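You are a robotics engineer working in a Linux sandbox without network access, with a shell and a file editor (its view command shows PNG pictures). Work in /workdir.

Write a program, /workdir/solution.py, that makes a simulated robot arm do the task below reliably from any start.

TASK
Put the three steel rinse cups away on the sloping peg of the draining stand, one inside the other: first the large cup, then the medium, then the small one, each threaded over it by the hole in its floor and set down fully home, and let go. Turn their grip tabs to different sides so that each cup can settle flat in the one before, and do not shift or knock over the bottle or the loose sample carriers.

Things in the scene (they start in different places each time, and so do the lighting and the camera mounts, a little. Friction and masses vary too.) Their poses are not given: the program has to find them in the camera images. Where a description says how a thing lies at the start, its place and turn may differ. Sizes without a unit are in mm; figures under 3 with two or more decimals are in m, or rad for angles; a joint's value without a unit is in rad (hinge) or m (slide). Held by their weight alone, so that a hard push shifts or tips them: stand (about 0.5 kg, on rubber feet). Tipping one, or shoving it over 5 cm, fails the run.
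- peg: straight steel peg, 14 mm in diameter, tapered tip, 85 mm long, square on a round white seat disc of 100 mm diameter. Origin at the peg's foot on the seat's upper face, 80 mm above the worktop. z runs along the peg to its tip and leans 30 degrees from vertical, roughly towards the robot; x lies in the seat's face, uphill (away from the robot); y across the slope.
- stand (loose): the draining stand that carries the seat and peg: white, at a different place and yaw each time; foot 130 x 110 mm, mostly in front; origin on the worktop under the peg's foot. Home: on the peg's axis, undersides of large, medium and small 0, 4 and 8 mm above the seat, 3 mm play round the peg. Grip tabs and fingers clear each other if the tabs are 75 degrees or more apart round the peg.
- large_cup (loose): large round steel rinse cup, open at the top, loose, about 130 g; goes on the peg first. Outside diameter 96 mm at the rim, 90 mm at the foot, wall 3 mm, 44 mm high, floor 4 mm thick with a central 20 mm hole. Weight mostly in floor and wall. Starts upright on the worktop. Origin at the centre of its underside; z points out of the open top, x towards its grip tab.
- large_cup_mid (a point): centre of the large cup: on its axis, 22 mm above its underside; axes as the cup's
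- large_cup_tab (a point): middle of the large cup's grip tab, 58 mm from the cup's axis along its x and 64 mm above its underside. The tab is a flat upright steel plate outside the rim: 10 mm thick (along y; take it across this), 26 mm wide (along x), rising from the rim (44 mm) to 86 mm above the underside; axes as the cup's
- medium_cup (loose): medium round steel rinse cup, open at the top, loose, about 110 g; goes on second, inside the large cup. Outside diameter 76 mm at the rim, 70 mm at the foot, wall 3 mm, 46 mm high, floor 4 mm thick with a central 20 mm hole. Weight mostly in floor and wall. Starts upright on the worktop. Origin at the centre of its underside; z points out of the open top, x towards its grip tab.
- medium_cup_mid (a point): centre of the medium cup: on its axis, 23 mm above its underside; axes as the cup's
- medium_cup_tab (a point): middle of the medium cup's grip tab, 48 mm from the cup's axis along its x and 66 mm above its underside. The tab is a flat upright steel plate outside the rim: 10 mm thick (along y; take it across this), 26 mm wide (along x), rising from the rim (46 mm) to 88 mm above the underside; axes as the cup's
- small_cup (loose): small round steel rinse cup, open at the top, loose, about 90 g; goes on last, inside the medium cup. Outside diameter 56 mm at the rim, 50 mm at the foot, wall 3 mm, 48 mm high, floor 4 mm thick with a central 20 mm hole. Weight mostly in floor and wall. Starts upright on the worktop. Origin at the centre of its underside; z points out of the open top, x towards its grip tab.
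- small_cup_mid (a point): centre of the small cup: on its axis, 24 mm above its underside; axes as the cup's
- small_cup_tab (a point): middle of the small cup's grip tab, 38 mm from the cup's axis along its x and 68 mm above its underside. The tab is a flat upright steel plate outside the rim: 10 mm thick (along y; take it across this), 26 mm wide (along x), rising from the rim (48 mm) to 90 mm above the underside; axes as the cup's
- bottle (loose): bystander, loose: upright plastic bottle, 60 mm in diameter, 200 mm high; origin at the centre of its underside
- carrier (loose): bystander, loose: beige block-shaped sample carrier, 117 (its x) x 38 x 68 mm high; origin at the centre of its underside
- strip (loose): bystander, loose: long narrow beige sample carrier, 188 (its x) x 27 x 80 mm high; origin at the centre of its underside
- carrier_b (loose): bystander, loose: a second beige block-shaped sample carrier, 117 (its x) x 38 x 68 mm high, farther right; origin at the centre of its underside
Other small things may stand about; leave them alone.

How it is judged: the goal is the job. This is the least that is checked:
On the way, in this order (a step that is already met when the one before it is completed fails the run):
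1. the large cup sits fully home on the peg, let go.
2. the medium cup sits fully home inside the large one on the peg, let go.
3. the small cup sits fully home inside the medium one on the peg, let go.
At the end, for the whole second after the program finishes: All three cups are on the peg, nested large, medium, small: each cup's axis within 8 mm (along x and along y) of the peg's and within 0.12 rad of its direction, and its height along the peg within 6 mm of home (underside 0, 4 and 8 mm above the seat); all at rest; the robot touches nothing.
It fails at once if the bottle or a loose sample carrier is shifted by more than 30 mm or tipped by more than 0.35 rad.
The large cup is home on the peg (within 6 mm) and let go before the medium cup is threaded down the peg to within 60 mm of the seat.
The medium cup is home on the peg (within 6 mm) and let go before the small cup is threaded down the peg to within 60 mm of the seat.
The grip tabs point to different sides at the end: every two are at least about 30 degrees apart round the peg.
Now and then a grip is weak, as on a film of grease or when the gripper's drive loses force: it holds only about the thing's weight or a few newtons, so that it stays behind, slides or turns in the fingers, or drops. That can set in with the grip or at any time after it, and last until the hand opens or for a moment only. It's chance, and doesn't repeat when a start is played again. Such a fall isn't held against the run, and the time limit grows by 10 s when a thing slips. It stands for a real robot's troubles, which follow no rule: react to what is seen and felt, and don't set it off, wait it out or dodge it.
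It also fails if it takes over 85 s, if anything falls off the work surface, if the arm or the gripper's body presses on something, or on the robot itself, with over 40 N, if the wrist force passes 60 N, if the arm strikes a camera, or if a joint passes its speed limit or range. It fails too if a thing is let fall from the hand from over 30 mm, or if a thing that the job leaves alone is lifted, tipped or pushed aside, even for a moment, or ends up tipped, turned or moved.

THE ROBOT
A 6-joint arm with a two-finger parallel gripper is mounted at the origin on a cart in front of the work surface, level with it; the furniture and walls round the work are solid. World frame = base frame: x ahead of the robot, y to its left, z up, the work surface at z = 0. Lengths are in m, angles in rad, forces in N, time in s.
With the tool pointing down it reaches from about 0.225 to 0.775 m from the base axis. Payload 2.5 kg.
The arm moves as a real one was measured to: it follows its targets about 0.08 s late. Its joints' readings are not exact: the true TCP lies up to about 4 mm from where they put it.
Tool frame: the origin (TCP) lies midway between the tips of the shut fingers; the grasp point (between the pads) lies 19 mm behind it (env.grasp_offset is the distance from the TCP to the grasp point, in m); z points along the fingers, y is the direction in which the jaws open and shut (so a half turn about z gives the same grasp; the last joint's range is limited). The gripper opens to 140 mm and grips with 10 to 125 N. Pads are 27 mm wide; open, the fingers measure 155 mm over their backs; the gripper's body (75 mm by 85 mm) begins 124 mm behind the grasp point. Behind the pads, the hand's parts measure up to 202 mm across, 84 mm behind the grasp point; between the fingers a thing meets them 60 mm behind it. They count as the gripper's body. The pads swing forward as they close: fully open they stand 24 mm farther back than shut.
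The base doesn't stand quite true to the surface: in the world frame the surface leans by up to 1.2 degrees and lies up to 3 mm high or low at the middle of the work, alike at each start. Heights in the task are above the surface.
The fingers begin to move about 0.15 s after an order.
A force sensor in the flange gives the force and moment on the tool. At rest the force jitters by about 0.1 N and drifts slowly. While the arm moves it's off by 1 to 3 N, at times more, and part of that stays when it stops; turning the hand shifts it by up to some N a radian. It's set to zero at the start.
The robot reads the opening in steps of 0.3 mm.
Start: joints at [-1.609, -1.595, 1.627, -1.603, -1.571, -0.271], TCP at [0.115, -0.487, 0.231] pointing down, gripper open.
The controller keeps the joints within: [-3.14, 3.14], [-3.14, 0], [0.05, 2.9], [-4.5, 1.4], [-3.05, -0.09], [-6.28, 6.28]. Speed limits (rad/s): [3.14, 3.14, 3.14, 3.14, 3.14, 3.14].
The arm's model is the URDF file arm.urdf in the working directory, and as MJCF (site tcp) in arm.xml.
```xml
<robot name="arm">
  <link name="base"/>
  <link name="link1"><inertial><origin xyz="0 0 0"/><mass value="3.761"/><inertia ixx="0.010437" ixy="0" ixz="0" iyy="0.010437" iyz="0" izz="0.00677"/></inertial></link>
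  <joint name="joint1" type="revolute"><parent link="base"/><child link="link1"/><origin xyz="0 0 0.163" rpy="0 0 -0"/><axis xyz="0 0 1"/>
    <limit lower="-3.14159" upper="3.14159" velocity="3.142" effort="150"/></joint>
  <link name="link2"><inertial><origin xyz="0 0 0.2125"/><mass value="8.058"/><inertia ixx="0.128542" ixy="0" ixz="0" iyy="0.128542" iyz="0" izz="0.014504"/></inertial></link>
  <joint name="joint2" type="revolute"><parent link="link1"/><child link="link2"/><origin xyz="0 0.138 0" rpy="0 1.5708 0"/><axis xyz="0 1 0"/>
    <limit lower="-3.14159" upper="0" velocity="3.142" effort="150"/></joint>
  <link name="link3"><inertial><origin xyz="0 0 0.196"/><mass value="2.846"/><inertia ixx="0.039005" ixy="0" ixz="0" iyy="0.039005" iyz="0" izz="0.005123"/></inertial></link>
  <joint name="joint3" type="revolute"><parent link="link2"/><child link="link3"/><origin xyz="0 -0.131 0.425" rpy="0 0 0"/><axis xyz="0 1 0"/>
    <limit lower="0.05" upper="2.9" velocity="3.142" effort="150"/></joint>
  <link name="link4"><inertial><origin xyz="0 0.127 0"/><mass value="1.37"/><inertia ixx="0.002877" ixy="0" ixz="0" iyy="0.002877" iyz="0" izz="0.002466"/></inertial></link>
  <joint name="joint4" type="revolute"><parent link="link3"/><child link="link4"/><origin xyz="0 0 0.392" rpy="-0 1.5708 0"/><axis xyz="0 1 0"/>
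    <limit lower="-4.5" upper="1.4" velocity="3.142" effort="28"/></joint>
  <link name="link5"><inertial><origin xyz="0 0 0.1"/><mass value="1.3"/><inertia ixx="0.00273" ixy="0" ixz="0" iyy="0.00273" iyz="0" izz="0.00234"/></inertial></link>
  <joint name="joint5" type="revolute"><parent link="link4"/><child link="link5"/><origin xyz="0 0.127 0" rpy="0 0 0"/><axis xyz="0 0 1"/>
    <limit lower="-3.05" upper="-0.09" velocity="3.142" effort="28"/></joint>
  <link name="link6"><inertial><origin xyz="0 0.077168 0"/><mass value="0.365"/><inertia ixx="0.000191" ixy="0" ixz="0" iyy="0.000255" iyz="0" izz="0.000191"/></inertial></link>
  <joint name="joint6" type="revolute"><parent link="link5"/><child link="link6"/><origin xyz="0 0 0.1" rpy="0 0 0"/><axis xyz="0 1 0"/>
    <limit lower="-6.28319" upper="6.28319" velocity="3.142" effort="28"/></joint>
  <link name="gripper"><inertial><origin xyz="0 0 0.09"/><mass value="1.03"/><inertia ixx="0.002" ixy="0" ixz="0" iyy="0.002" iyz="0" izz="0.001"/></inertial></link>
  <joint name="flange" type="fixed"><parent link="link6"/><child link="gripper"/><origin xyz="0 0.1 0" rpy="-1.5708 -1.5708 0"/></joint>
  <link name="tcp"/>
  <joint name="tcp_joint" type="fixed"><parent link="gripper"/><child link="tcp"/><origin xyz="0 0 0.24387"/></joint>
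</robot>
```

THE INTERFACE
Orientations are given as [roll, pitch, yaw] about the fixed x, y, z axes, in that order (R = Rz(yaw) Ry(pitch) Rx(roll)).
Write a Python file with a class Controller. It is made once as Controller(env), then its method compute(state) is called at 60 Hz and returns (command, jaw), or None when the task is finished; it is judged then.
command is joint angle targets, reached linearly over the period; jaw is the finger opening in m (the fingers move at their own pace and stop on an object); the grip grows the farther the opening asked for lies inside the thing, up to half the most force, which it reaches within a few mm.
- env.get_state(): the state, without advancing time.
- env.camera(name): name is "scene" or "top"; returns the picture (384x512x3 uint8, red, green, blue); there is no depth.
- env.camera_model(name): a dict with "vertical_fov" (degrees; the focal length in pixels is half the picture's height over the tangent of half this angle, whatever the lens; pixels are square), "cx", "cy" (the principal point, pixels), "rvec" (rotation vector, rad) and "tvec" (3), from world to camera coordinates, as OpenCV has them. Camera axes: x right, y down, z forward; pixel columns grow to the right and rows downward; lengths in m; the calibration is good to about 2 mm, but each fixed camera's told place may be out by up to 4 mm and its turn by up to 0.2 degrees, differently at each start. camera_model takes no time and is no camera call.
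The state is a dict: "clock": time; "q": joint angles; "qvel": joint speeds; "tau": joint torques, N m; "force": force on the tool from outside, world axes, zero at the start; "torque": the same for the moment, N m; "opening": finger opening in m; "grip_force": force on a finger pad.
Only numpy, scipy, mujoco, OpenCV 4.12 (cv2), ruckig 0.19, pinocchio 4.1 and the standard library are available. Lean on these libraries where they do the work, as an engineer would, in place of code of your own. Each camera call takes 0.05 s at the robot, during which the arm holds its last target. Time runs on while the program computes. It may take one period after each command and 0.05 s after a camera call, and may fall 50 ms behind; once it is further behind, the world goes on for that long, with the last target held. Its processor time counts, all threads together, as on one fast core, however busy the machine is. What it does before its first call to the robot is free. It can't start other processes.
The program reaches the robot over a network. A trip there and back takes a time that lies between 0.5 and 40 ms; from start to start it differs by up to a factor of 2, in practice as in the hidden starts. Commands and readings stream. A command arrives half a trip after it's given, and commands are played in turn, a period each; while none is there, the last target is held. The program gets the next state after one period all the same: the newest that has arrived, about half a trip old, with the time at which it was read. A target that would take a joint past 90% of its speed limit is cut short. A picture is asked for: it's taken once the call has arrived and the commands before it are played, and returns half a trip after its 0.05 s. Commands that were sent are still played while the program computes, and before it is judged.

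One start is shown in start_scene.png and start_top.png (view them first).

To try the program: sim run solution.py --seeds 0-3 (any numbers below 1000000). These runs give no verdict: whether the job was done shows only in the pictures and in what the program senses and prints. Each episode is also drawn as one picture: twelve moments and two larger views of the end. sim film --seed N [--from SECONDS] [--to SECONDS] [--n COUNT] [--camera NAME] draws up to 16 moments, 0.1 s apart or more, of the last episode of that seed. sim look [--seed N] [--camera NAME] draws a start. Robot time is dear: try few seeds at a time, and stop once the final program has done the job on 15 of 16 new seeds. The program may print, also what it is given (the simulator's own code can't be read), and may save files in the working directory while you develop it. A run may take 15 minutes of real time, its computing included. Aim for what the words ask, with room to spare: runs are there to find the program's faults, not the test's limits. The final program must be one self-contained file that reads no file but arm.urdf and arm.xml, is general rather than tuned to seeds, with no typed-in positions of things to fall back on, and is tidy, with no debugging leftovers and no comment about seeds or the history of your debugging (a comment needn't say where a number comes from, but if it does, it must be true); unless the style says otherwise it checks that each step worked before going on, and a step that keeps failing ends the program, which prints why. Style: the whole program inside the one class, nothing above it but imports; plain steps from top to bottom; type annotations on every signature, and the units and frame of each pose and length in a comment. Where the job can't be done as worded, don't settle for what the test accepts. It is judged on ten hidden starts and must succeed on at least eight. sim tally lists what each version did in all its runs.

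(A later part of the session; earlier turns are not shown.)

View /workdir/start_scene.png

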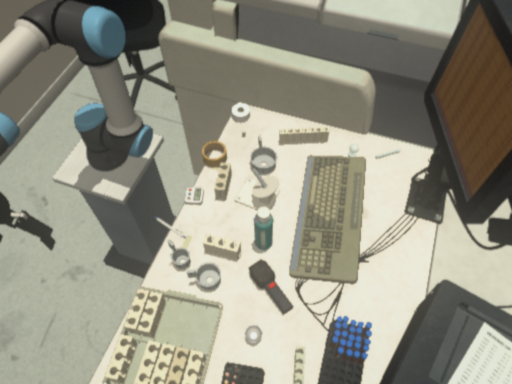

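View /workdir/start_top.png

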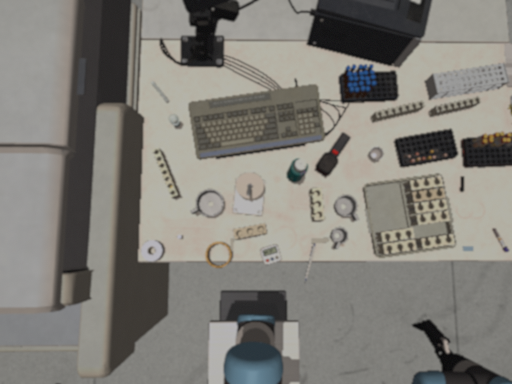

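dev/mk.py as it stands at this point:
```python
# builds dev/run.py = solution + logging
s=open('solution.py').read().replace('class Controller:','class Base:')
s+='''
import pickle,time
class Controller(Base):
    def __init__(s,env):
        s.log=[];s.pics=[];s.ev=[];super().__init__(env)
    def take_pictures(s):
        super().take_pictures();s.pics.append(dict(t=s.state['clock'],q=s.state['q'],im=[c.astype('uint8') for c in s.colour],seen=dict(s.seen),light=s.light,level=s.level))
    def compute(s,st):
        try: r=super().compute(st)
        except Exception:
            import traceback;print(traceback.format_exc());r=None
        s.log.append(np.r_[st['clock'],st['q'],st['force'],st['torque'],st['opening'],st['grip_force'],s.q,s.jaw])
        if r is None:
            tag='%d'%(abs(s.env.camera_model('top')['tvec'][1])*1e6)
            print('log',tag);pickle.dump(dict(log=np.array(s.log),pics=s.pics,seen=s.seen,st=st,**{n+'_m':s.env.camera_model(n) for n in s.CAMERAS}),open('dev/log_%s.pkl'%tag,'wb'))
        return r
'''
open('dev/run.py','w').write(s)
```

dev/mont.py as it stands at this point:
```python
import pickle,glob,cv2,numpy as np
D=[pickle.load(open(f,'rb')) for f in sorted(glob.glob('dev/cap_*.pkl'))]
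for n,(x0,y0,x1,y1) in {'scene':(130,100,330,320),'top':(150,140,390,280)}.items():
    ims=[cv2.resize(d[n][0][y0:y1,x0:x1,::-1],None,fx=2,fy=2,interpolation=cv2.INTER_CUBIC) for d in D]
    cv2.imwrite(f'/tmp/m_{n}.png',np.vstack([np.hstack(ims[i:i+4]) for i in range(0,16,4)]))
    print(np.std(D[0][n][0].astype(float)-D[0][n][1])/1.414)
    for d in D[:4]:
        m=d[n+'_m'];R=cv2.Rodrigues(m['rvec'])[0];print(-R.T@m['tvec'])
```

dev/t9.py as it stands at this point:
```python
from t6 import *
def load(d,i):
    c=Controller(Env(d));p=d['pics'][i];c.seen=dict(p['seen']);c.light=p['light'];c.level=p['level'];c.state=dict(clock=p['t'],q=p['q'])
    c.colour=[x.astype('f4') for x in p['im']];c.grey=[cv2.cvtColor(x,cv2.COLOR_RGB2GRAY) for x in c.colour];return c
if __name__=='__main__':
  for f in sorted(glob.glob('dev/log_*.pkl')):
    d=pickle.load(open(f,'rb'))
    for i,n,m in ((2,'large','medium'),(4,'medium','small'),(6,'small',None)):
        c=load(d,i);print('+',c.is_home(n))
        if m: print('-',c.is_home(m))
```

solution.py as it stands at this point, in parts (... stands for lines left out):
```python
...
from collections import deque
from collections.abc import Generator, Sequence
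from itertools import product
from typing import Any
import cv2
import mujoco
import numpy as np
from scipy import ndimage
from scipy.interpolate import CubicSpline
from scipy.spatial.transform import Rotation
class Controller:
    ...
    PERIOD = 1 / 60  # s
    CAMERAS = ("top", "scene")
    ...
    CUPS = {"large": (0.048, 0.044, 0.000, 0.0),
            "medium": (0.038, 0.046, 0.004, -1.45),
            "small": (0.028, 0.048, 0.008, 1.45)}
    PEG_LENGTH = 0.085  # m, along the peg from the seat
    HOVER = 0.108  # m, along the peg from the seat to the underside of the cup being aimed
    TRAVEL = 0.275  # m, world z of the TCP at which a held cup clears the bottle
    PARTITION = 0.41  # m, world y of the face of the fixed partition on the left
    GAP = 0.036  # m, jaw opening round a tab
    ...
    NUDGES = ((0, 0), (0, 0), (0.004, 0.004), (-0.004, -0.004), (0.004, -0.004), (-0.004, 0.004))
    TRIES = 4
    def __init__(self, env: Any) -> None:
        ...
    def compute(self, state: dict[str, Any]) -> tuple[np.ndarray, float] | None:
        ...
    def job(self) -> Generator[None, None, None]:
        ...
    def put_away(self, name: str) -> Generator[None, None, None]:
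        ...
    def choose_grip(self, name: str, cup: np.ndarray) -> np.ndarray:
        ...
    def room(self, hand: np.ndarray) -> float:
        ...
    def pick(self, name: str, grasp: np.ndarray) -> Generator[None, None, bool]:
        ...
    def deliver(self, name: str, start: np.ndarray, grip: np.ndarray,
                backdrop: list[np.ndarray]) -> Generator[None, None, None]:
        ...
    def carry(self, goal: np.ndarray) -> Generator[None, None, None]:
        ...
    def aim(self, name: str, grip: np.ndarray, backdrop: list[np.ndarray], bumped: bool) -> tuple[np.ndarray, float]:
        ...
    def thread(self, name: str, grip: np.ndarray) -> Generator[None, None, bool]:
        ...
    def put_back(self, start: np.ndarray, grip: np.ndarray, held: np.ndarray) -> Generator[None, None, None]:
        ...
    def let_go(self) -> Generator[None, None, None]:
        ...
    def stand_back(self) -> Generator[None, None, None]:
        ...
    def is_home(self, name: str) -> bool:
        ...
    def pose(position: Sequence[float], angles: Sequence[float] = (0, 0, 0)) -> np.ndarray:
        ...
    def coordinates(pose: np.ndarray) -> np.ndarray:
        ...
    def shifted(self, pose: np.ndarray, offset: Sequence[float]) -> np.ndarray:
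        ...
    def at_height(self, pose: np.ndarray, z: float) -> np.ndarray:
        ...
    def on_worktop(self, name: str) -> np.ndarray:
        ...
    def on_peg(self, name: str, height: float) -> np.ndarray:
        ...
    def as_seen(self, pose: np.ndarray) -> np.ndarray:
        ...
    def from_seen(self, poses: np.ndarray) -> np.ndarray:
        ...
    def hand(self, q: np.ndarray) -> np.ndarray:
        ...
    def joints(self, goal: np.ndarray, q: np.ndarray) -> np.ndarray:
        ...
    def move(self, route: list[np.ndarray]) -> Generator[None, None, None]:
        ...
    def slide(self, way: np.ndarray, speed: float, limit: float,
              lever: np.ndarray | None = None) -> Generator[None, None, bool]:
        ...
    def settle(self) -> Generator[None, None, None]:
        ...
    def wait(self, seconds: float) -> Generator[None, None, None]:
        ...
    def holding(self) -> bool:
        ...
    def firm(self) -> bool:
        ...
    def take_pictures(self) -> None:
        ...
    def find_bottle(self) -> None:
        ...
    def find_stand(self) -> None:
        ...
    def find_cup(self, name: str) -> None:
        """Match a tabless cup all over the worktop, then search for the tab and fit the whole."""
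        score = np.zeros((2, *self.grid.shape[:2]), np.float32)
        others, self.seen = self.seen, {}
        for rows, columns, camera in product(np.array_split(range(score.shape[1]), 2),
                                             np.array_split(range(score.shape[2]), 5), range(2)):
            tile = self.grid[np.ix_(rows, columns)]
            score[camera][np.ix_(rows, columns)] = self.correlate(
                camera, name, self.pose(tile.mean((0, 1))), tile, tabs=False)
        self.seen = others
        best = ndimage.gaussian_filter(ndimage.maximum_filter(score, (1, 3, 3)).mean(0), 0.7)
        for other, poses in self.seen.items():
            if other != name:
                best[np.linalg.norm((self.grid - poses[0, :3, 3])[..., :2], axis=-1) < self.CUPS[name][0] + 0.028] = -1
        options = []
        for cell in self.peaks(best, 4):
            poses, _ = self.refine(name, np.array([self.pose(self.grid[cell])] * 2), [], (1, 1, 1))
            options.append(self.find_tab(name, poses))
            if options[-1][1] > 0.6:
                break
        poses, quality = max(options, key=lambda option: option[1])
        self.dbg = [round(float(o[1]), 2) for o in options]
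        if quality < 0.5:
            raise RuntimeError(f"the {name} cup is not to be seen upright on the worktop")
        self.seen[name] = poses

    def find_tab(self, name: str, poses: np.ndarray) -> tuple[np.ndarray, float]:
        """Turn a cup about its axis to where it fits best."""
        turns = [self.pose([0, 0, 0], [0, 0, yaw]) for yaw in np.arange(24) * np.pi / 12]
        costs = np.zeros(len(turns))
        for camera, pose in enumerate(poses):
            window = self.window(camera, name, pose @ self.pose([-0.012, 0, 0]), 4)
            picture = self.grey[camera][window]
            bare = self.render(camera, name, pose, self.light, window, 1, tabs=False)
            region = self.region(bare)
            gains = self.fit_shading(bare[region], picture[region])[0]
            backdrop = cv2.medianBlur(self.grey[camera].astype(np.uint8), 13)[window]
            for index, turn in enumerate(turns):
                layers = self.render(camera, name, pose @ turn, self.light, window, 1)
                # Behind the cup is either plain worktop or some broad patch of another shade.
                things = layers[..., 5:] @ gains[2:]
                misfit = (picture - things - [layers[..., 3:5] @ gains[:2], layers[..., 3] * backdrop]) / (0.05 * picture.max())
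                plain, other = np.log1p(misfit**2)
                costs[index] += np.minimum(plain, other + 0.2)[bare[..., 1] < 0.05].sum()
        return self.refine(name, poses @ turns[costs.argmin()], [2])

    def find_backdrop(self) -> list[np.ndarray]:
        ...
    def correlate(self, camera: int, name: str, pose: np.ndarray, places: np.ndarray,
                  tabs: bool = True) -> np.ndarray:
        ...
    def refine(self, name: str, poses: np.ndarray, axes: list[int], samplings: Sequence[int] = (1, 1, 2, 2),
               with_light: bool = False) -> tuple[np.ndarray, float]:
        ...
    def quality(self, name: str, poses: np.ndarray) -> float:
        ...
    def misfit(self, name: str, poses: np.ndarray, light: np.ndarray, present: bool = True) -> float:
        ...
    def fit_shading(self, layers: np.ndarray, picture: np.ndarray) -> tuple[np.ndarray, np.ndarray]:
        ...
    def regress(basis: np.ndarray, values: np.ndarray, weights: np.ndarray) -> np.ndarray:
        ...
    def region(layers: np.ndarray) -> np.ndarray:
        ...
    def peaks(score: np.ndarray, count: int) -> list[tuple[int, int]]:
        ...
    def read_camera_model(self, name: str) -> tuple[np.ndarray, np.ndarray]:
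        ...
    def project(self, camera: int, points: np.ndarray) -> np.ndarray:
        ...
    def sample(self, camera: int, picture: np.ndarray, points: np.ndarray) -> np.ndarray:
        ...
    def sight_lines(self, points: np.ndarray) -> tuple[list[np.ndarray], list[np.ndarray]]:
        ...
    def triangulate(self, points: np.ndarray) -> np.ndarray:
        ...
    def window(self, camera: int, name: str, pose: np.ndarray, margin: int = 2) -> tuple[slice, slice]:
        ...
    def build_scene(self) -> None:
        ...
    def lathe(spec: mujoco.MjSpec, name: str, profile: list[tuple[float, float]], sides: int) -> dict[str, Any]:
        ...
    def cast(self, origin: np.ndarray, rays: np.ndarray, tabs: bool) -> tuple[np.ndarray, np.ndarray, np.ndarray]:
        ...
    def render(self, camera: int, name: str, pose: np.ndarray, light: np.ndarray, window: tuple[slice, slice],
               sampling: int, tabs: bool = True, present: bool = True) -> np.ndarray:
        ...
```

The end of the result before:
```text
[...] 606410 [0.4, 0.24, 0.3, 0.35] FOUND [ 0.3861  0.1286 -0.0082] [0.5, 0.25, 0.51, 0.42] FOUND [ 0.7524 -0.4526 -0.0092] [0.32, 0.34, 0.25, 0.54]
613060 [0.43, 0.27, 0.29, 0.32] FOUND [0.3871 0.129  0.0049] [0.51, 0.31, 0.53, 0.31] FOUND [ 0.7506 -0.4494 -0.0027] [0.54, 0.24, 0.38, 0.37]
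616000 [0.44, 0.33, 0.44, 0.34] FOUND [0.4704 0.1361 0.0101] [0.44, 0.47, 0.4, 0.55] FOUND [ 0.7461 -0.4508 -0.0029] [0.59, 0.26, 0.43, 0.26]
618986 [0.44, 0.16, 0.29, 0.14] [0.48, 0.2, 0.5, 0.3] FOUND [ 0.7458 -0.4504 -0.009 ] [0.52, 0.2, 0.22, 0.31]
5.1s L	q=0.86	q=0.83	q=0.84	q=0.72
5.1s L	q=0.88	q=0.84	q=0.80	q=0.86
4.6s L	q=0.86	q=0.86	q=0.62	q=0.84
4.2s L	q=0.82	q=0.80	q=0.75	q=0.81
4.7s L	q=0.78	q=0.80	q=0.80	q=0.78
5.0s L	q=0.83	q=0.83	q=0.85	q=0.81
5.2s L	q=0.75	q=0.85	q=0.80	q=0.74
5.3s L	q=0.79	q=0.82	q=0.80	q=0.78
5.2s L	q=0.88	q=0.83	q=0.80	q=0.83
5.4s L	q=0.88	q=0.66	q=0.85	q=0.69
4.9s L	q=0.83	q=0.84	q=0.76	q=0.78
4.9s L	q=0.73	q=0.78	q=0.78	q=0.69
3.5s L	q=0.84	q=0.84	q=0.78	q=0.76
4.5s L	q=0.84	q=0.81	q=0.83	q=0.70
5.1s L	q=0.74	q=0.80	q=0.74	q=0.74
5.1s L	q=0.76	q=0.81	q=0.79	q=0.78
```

```bash
cd /workdir; cp solution.py /tmp/keep.py; python - <<'E'
s=open('solution.py').read()
s=s.replace("        for other, poses in self.seen.items():\n            if other != name:","        best[np.linalg.norm(self.grid, axis=-1) > 0.8] = -1  # out of reach\n        for other, poses in self.seen.items():\n            if other != name:")
open('/tmp/keep.py','w').write(s)
s=s.replace("        return self.refine(name, poses @ turns","        self.tabm=np.median(costs)-costs.min()\n        return self.refine(name, poses @ turns")
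s=s.replace("            if options[-1][1] > 0.6:\n","            self.__dict__.setdefault('all',[]).append((options[-1][1],best[cell],self.tabm,abs(options[-1][0][:,2,3].mean()-self.seen['stand'][:,2,3].mean())*1000))\n            if options[-1][1] > 0.6:\n")
open('solution.py','w').write(s)
E
cat > dev/t12.py <<'E'
from t9 import *
def neg(f):
    d=pickle.load(open(f,'rb'));i=len(d['pics'])-1;o=[]
    for n in ('large','medium','small'):
        c=load(d,i);c.seen['small']=d['seen'].get('small',c.seen['stand']);del c.seen[n]
        try: c.find_cup(n)
        except RuntimeError: pass
        o+=c.all
    return o
def pos(f):
    c=Controller(Env(pickle.load(open(f,'rb'))));next(c.script);return c.all
P=np.array(sum(Pool(4).map(pos,sorted(glob.glob('dev/cap_*.pkl'))),[]));N=np.array(sum(Pool(4).map(neg,sorted(glob.glob('dev/log_*.pkl'))),[]))
print(len(P),P.min(0),P.max(0));print(P[np.argsort(P[:,0])[:8]]);print(N.max(0));print(N[np.argsort(-N[:,0])[:14]]);print(N[np.argsort(-N[:,2])[:8]])
E
OMP_NUM_THREADS=1 python dev/t12.py; cp /tmp/keep.py solution.py
```

```text
48 [  0.6241   0.6535 261.8982   0.0286] [  0.8618   0.894  659.158    4.7343]
[[  0.6241   0.6993 314.4834   4.7343]
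 [  0.6637   0.7125 413.5202   0.9349]
 [  0.688    0.8922 324.9789   2.2292]
 [  0.6892   0.7135 292.234    3.7076]
 [  0.7049   0.7876 346.3922   0.2011]
 [  0.7226   0.7933 539.1418   1.8399]
 [  0.7361   0.8231 421.3147   1.3597]
 [  0.7365   0.6535 459.2091   1.4157]]
[  0.5516   0.6655 509.5425  25.8968]
[[  0.5516   0.4988 188.0032  10.999 ]
 [  0.5397   0.4061 102.8971   3.9132]
 [  0.527    0.5713 182.9661  11.5131]
 [  0.5269   0.5103 106.2965   5.8439]
 [  0.5141   0.5486 452.0675   8.4177]
 [  0.5074   0.4036 108.0482   0.5699]
 [  0.507    0.567  497.3873   1.403 ]
 [  0.5011   0.5891 446.925    4.0573]
 [  0.4952   0.4334 153.3484   3.1308]
 [  0.4948   0.4602 158.9867   6.7647]
 [  0.4895   0.6238 332.8871   7.8452]
 [  0.4848   0.5616 496.411    2.7696]
 [  0.481    0.3357 219.2264   5.8834]
 [  0.4747   0.5558 503.3536   1.4239]]
[[  0.4184   0.5019 509.5425   9.0001]
 [  0.4747   0.5558 503.3536   1.4239]
 [  0.507    0.567  497.3873   1.403 ]
 [  0.4848   0.5616 496.411    2.7696]
 [  0.2447   0.5457 488.8183   8.6224]
 [  0.4679   0.5119 467.6176   2.054 ]
 [  0.4736   0.5698 455.5557   1.91  ]
 [  0.5141   0.5486 452.0675   8.4177]]
```

```bash
cd /workdir; python - <<'E'
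s=open('solution.py').read()
a=s.index("            options.append(self.find_tab(name, poses))");b=s.index('            raise RuntimeError(f"the {name} cup is not to be seen')
s=s[:a]+'''            poses, quality = self.find_tab(name, poses)
            options.append(((quality + best[cell]) / 2, poses))
            if options[-1][0] > 0.65:
                break
        likeness, poses = max(options, key=lambda option: option[0])
        if likeness < 0.59:
'''+s[b:]
open('solution.py','w').write(s)
E
mkdir -p dev/old; mv dev/log_* dev/old; python dev/mk.py; (sim run dev/run.py --seeds 9-10; sim run dev/run.py --seeds 16-25) | grep -v -E "drawn|is home at|printed"
```

```text
seed 9: ran (56.59 s, 6.77 s of it while the program computed)
  peaks (forces smoothed over 0.04 s; joint_speed as a share of its limit): {'wrist_N': 7.02, 'joint_speed': 0.75}
    lift large [ 0.345  0.175  0.247 -0.04  -0.079 -0.021]
    The large cup has dropped out of the fingers.
    11.2 large home -1.49 [  8.   -2.4 -16.8] [-0.   0.  -2.5]
    lift large [-0.796  0.439 -2.214 -0.005  0.071  0.004]
    18.1 large aim 0.81 [ 1.9 -4.5  4.3] [-0.   0.5 -0. ] 64.28817987442017
    seat -1.9 give [0.9 0. ]
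    25.5 large home 0.8 [ 4.5  0.1 -2. ] [-0.   0.   0.9]
    lift medium [ 0.675 -0.707 -0.238  0.009  0.06  -0.001]
    31.7 medium aim 0.77 [ 3.3 -3.4 -0.8] [ 0.  -4.5  0. ] 64.11995530128479
    seat -0.6 give [-8.1 -0. ]
    39.5 medium home 0.55 [ 1.3  3.9 -4. ] [-0.   0.   0.3]
    lift small [-0.745  0.127 -1.302 -0.008  0.011  0.005]
    46.6 small aim 0.8 [1.  3.1 1.7] [-0.   0.3 -0. ] 63.05699586868286
    seat -1.7 give [0.5 0. ]
    54.4 small home 0.38 [ 1.4 -5.5 -3.5] [-0.  0. -3.]
    All three cups are home.
    log 603614
seed 10: ran (47.94 s, 6.1 s of it while the program computed)
  peaks (forces smoothed over 0.04 s; joint_speed as a share of its limit): {'wrist_N': 7.65, 'joint_speed': 0.75}
    lift large [ 0.531 -0.778 -1.722  0.036  0.061  0.032]
    8.7 large aim 0.84 [ 3.1 -4.9 -2.7] [ 0. -2. -0.] 62.85162092297469
    seat 1.9 give [-3.7  0. ]
    15.9 large home 0.77 [ 3.  -1.6  1.4] [-0.   0.   1.4]
    lift medium [-6.840e-01  3.630e-01 -1.241e+00  1.000e-03  2.600e-02 -2.700e-02]
    23.9 medium aim 0.73 [ 8.  -2.9 -2.6] [-0.  -0.7 -0. ] 64.28598046302795
    seat 2.2 give [-1.2 -0. ]
    31.5 medium home 0.53 [1.8 1.3 0.7] [-0.   0.   1.6]
    lift small [ 0.168  0.34  -0.503 -0.01   0.034 -0.002]
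    38.6 small aim 0.74 [ 1.4  2.1 -0.9] [ 0.  -0.6  0. ] 63.33606719970703
    seat 2.3 give [-1.1  0. ]
    45.7 small home 0.51 [-0.8 -2.3 -0.7] [ 0.  0. -2.]
    All three cups are home.
    log 597617
2 run
seed 16: ran (49.93 s, 6.23 s of it while the program computed)
  peaks (forces smoothed over 0.04 s; joint_speed as a share of its limit): {'wrist_N': 5.15, 'joint_speed': 0.75}
    lift large [ 7.600e-01 -5.610e-01 -2.491e+00 -1.000e-03  3.200e-02  3.000e-02]
    10.0 large aim 0.83 [ 1.5 -3.1  1.4] [0.  0.3 0. ] 64.30175185203552
    seat 0.1 give [0.5 0. ]
    17.3 large home 0.77 [ 3.  -0.3 -0.6] [0.  0.  0.8]
    lift medium [ 0.12   0.729 -2.269  0.052  0.008 -0.009]
    25.9 medium aim 0.79 [ 5.9 -2.5 -0.7] [-0.  -2.5  0. ] 63.08166861534119
    seat 1.1 give [-4.5 -0.1]
    33.8 medium home 0.53 [ 0.5  2.1 -2.6] [-0.   0.   2.8]
    lift small [ 0.608  0.906 -1.575  0.05   0.009 -0.008]
    40.5 small aim 0.79 [-0.9  1.5  2.5] [-0.   0.7  0. ] 63.24129939079285
    seat -0.2 give [1.2 0. ]
    47.9 small home 0.43 [ 1.  -3.3 -2.1] [ 0.   0.  -2.5]
    All three cups are home.
    log 592781
seed 17: ran (49.3 s, 6.88 s of it while the program computed)
  peaks (forces smoothed over 0.04 s; joint_speed as a share of its limit): {'wrist_N': 7.62, 'joint_speed': 0.75}
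    lift large [ 6.600e-02 -1.230e-01 -1.563e+00  1.800e-02  6.600e-02 -1.000e-03]
    9.6 large aim 0.86 [ 2.6 -3.5 -3. ] [-0.  -0.4 -0. ] 63.49422812461853
    seat 0.3 give [-0.7  0. ]
    16.7 large home 0.78 [ 2.4 -0.7 -0.1] [-0.   0.   0.8]
    lift medium [ 0.64  -0.731 -1.981  0.057  0.081  0.025]
    24.2 medium aim 0.83 [ 1.8  0.3 -1.8] [0.  0.2 0. ] 63.682668863330036
    seat 1.5 give [ 0.3 -0. ]
    32.1 medium home 0.6 [ 2.8  2.7 -3.1] [0.  0.  1.8]
    lift small [-0.405  0.015 -1.827  0.016  0.027 -0.018]
    39.8 small aim 0.84 [-6.4 -1.1 -0.9] [0.  0.4 0. ] 62.90860891342163
    seat 0.1 give [0.7 0. ]
    47.2 small home 0.49 [ 0.5 -4.2 -3. ] [ 0.   0.  -1.3]
    All three cups are home.
    log 585373
seed 18: ran (51.28 s, 7.91 s of it while the program computed)
  peaks (forces smoothed over 0.04 s; joint_speed as a share of its limit): {'wrist_N': 8.18, 'joint_speed': 0.75}
    lift large [-0.091 -0.091 -1.866 -0.004  0.077  0.005]
    10.3 large aim 0.85 [ 2.5 -4.4 -3.2] [-0.  -1.9 -0. ] 63.531975746154785
    seat 95.7 give [-0.4  0. ]
    The large cup stopped 96 mm short of home.
    12.9 large aim 0.85 [ 7.  -5.4  1.6] [-0. -6. -0.] 62.41387724876404
    seat 3.0 give [-11.   0.]
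    20.1 large home 0.82 [ 1.5 -0.4  1.4] [-0.   0.  -0.4]
    lift medium [-1.021  0.342 -1.05   0.003  0.07   0.019]
    27.3 medium aim 0.82 [ 0.6 -2.3 -1.9] [ 0.  -0.6 -0. ] 63.39848123956472
    seat 3.5 give [-1.1  1.1]
    35.0 medium home 0.57 [1.8 0.3 0.4] [0. 0. 2.]
    lift small [ 0.2   -0.049 -1.091 -0.005  0.021 -0.006]
    42.5 small aim 0.86 [-1.6  2.  -3.5] [ 0.  -0.5 -0. ] 64.5168936252594
    seat 3.7 give [-0.8 -0.5]
    49.3 small home 0.55 [-0.2  0.5  1.6] [ 0.   0.  -0.9]
    All three cups are home.
    log 602087
seed 19: ran (48.96 s, 6.27 s of it while the program computed)
  peaks (forces smoothed over 0.04 s; joint_speed as a share of its limit): {'wrist_N': 6.45, 'joint_speed': 0.75}
    lift large [-1.091  0.401 -1.667 -0.004  0.086 -0.   ]
    10.2 large aim 0.82 [-0.6 -3.7 -3.8] [-0.  -1.2 -0. ] 62.523655071054236
    seat 3.2 give [-2.2 -0. ]
    17.0 large home 0.82 [ 2.3 -1.6  1.5] [0.  0.  1.6]
    lift medium [-0.76  -0.894 -1.428  0.     0.046  0.014]
    25.4 medium aim 0.82 [ 4.4  1.1 -3.9] [-0.  -0.8 -0. ] 64.1864562034607
    seat 3.4 give [-1. -0.]
    33.1 medium home 0.5 [1.  0.4 0.4] [0.  0.  1.7]
    lift small [ 0.925 -0.237 -0.926  0.003  0.044 -0.001]
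    39.9 small aim 0.84 [-2.9 -0.9 -3.4] [ 0.  -0.7 -0. ] 64.43623065948486
    seat 3.4 give [-1.2  0. ]
    46.8 small home 0.39 [-1.2 -0.3  1.7] [ 0.   0.  -0.3]
    All three cups are home.
    log 605979
seed 20: ran (55.75 s, 11.71 s of it while the program computed)
  peaks (forces smoothed over 0.04 s; joint_speed as a share of its limit): {'wrist_N': 6.13, 'joint_speed': 0.74}
    lift large [-4.650e-01 -3.010e-01 -2.038e+00  1.900e-02  7.900e-02 -1.000e-03]
    15.2 large aim 0.82 [ 1.  -1.5  2.9] [ 0.  -1.5  0. ] 63.500179052352905
    seat -1.5 give [-2.8  0. ]
    23.0 large home 0.78 [ 3.5 -1.  -2.1] [0.  0.  1.4]
    lift medium [-1.171  0.658 -2.766  0.033  0.059 -0.025]
    30.5 medium aim 0.79 [ 2.7 -0.1  3. ] [-0.  -0.6  0. ] 63.01310420036316
    seat -0.1 give [-1.1 -0. ]
    38.3 medium home 0.5 [ 2.4  2.5 -0.2] [-0.  0.  1.]
    lift small [-0.636  0.12  -1.635  0.018  0.041 -0.016]
    45.8 small aim 0.78 [ 1.1  0.7 -1. ] [-0.   1.5 -0. ] 64.00538206100464
    seat 0.6 give [2.6 0. ]
    53.1 small home 0.49 [-0.8 -5.1 -2. ] [ 0.   0.  -1.2]
    All three cups are home.
    log 599198
seed 21: ran (49.16 s, 6.98 s of it while the program computed)
  peaks (forces smoothed over 0.04 s; joint_speed as a share of its limit): {'wrist_N': 6.08, 'joint_speed': 0.75}
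    lift large [ 0.895  0.825 -2.023 -0.034  0.079 -0.048]
    9.6 large aim 0.8 [-1.2 -5.8 -0.3] [-0.  -0.3 -0. ] 62.81876420103799
    seat 0.1 give [-0.6 -0. ]
    16.9 large home 0.83 [ 3.1 -2.6 -0. ] [-0.   0.   1.6]
    lift medium [ 0.062  0.422 -1.599 -0.018  0.041 -0.013]
    24.7 medium aim 0.77 [10.9 -1.4 -1.5] [-0.  -1.1  0. ] 63.7820904389082
    seat 1.8 give [-2. -0.]
    32.6 medium home 0.53 [ 3.4  2.2 -1.8] [0.  0.  4.5]
    lift small [-0.119 -0.315 -2.317 -0.029 -0.016  0.006]
    40.1 small aim 0.74 [-2.3  1.7 -0.5] [-0.   0.3 -0. ] 64.24684524536133
    seat 2.5 give [ 0.4 -0. ]
    47.0 small home 0.44 [-0.8 -3.4 -0.6] [-0.   0.   0.2]
    All three cups are home.
    log 622510
seed 22: ran (48.44 s, 6.24 s of it while the program computed)
  peaks (forces smoothed over 0.04 s; joint_speed as a share of its limit): {'wrist_N': 8.01, 'joint_speed': 0.74}
    lift large [-0.3    0.385 -2.964 -0.022  0.127  0.013]
    9.6 large aim 0.86 [ 2.1 -2.3  0.1] [-0.   0.1 -0. ] 64.48760747909546
    seat 0.0 give [0.2 0. ]
    16.7 large home 0.81 [ 3.1 -0.9 -0.5] [-0.   0.   2.2]
    lift medium [-0.35   0.06  -1.69  -0.021  0.019  0.019]
    23.8 medium aim 0.81 [-1.2 -0.8 -2.3] [-0.  -2.3 -0. ] 63.04384231567383
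    seat 0.9 give [13.7 -0. ]
    31.4 medium home 0.5 [0.5 1.9 0.1] [0.  0.  0.5]
    lift small [ 0.327  0.189 -2.092 -0.027  0.062  0.   ]
    38.8 small aim 0.82 [-1.3  0.8 -0.5] [ 0.   0.1 -0. ] 63.64330172538757
    seat 0.7 give [ 0.2 -0. ]
    46.3 small home 0.4 [ 0.6 -0.6  0.7] [-0.   0.  -0.7]
    All three cups are home.
    log 619051
seed 23: ran (48.29 s, 7.33 s of it while the program computed)
  peaks (forces smoothed over 0.04 s; joint_speed as a share of its limit): {'wrist_N': 6.93, 'joint_speed': 0.75}
    lift large [-0.357  0.643 -1.935 -0.017  0.09   0.017]
    9.8 large aim 0.76 [-0.5 -1.5 -3.8] [ 0. -1.  0.] 62.9435920715332
    seat 1.2 give [-1.9 -0. ]
    17.0 large home 0.77 [ 3.5 -2.   1.5] [-0.   0.   1.5]
    lift medium [ 1.65   0.188 -2.111 -0.037  0.065 -0.053]
    24.1 medium aim 0.79 [ 2.  -2.   0.2] [-0.  -0.9 -0. ] 63.37044954299927
    seat 2.3 give [-1.6 -0. ]
    32.0 medium home 0.5 [ 1.4 -0.3  2.2] [-0.  0.  2.]
    lift small [ 0.507  0.611 -0.508  0.005  0.03  -0.007]
    38.8 small aim 0.83 [0.1 0.4 2. ] [0. 0. 0.] 63.212374448776245
    seat 0.3 give [ 0. -0.]
    46.0 small home 0.42 [ 0.8 -0.1 -0. ] [ 0.   0.  -4.2]
    All three cups are home.
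    log 594458
seed 24: ran (60.08 s, 8.69 s of it while the program computed)
  peaks (forces smoothed over 0.04 s; joint_speed as a share of its limit): {'wrist_N': 9.2, 'joint_speed': 0.75}
    lift large [ 0.133 -0.176 -2.355 -0.011  0.079  0.004]
    11.8 large aim 0.83 [-5.6 -4.6 -7. ] [ 0.  -0.7  0. ] 62.90138483047485
    seat 2.3 give [-1.2  0. ]
    18.9 large home 0.77 [ 1.8 -1.1 -0.1] [ 0.   0.  -0.2]
    lift medium [-0.458 -0.658 -0.595 -0.025 -0.06   0.026]
    The medium cup has dropped out of the fingers.
    28.4 medium home -1.25 [-0.7 -0.6 -3.2] [-0.   0.   1.2]
    lift medium [ 1.174  0.941 -2.122  0.004  0.014 -0.027]
    36.6 medium aim 0.81 [ 2.7  1.2 -4.3] [-0.  -0.9  0. ] 63.94084499072051
    seat 3.2 give [-1.5  1.2]
    43.9 medium home 0.58 [ 3.1  1.5 -1.2] [-0.   0.   1.9]
    lift small [-0.214  0.14  -1.33  -0.     0.033 -0.008]
    50.9 small aim 0.78 [-3.9 -1.4 -2.9] [-0.  -1.4 -0. ] 68.16215872764587
    seat 3.4 give [-2.2 -1.1]
    58.1 small home 0.4 [-0.8 -0.9  0.6] [-0.   0.   0.2]
    All three cups are home.
    log 586496
seed 25: ran (8.08 s, 6.67 s of it while the program computed)
  peaks (forces smoothed over 0.04 s; joint_speed as a share of its limit): {'wrist_N': 0.03, 'joint_speed': 0.0}
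    Stopped: the large cup is not to be seen upright on the worktop
    log 590816
10 run
```

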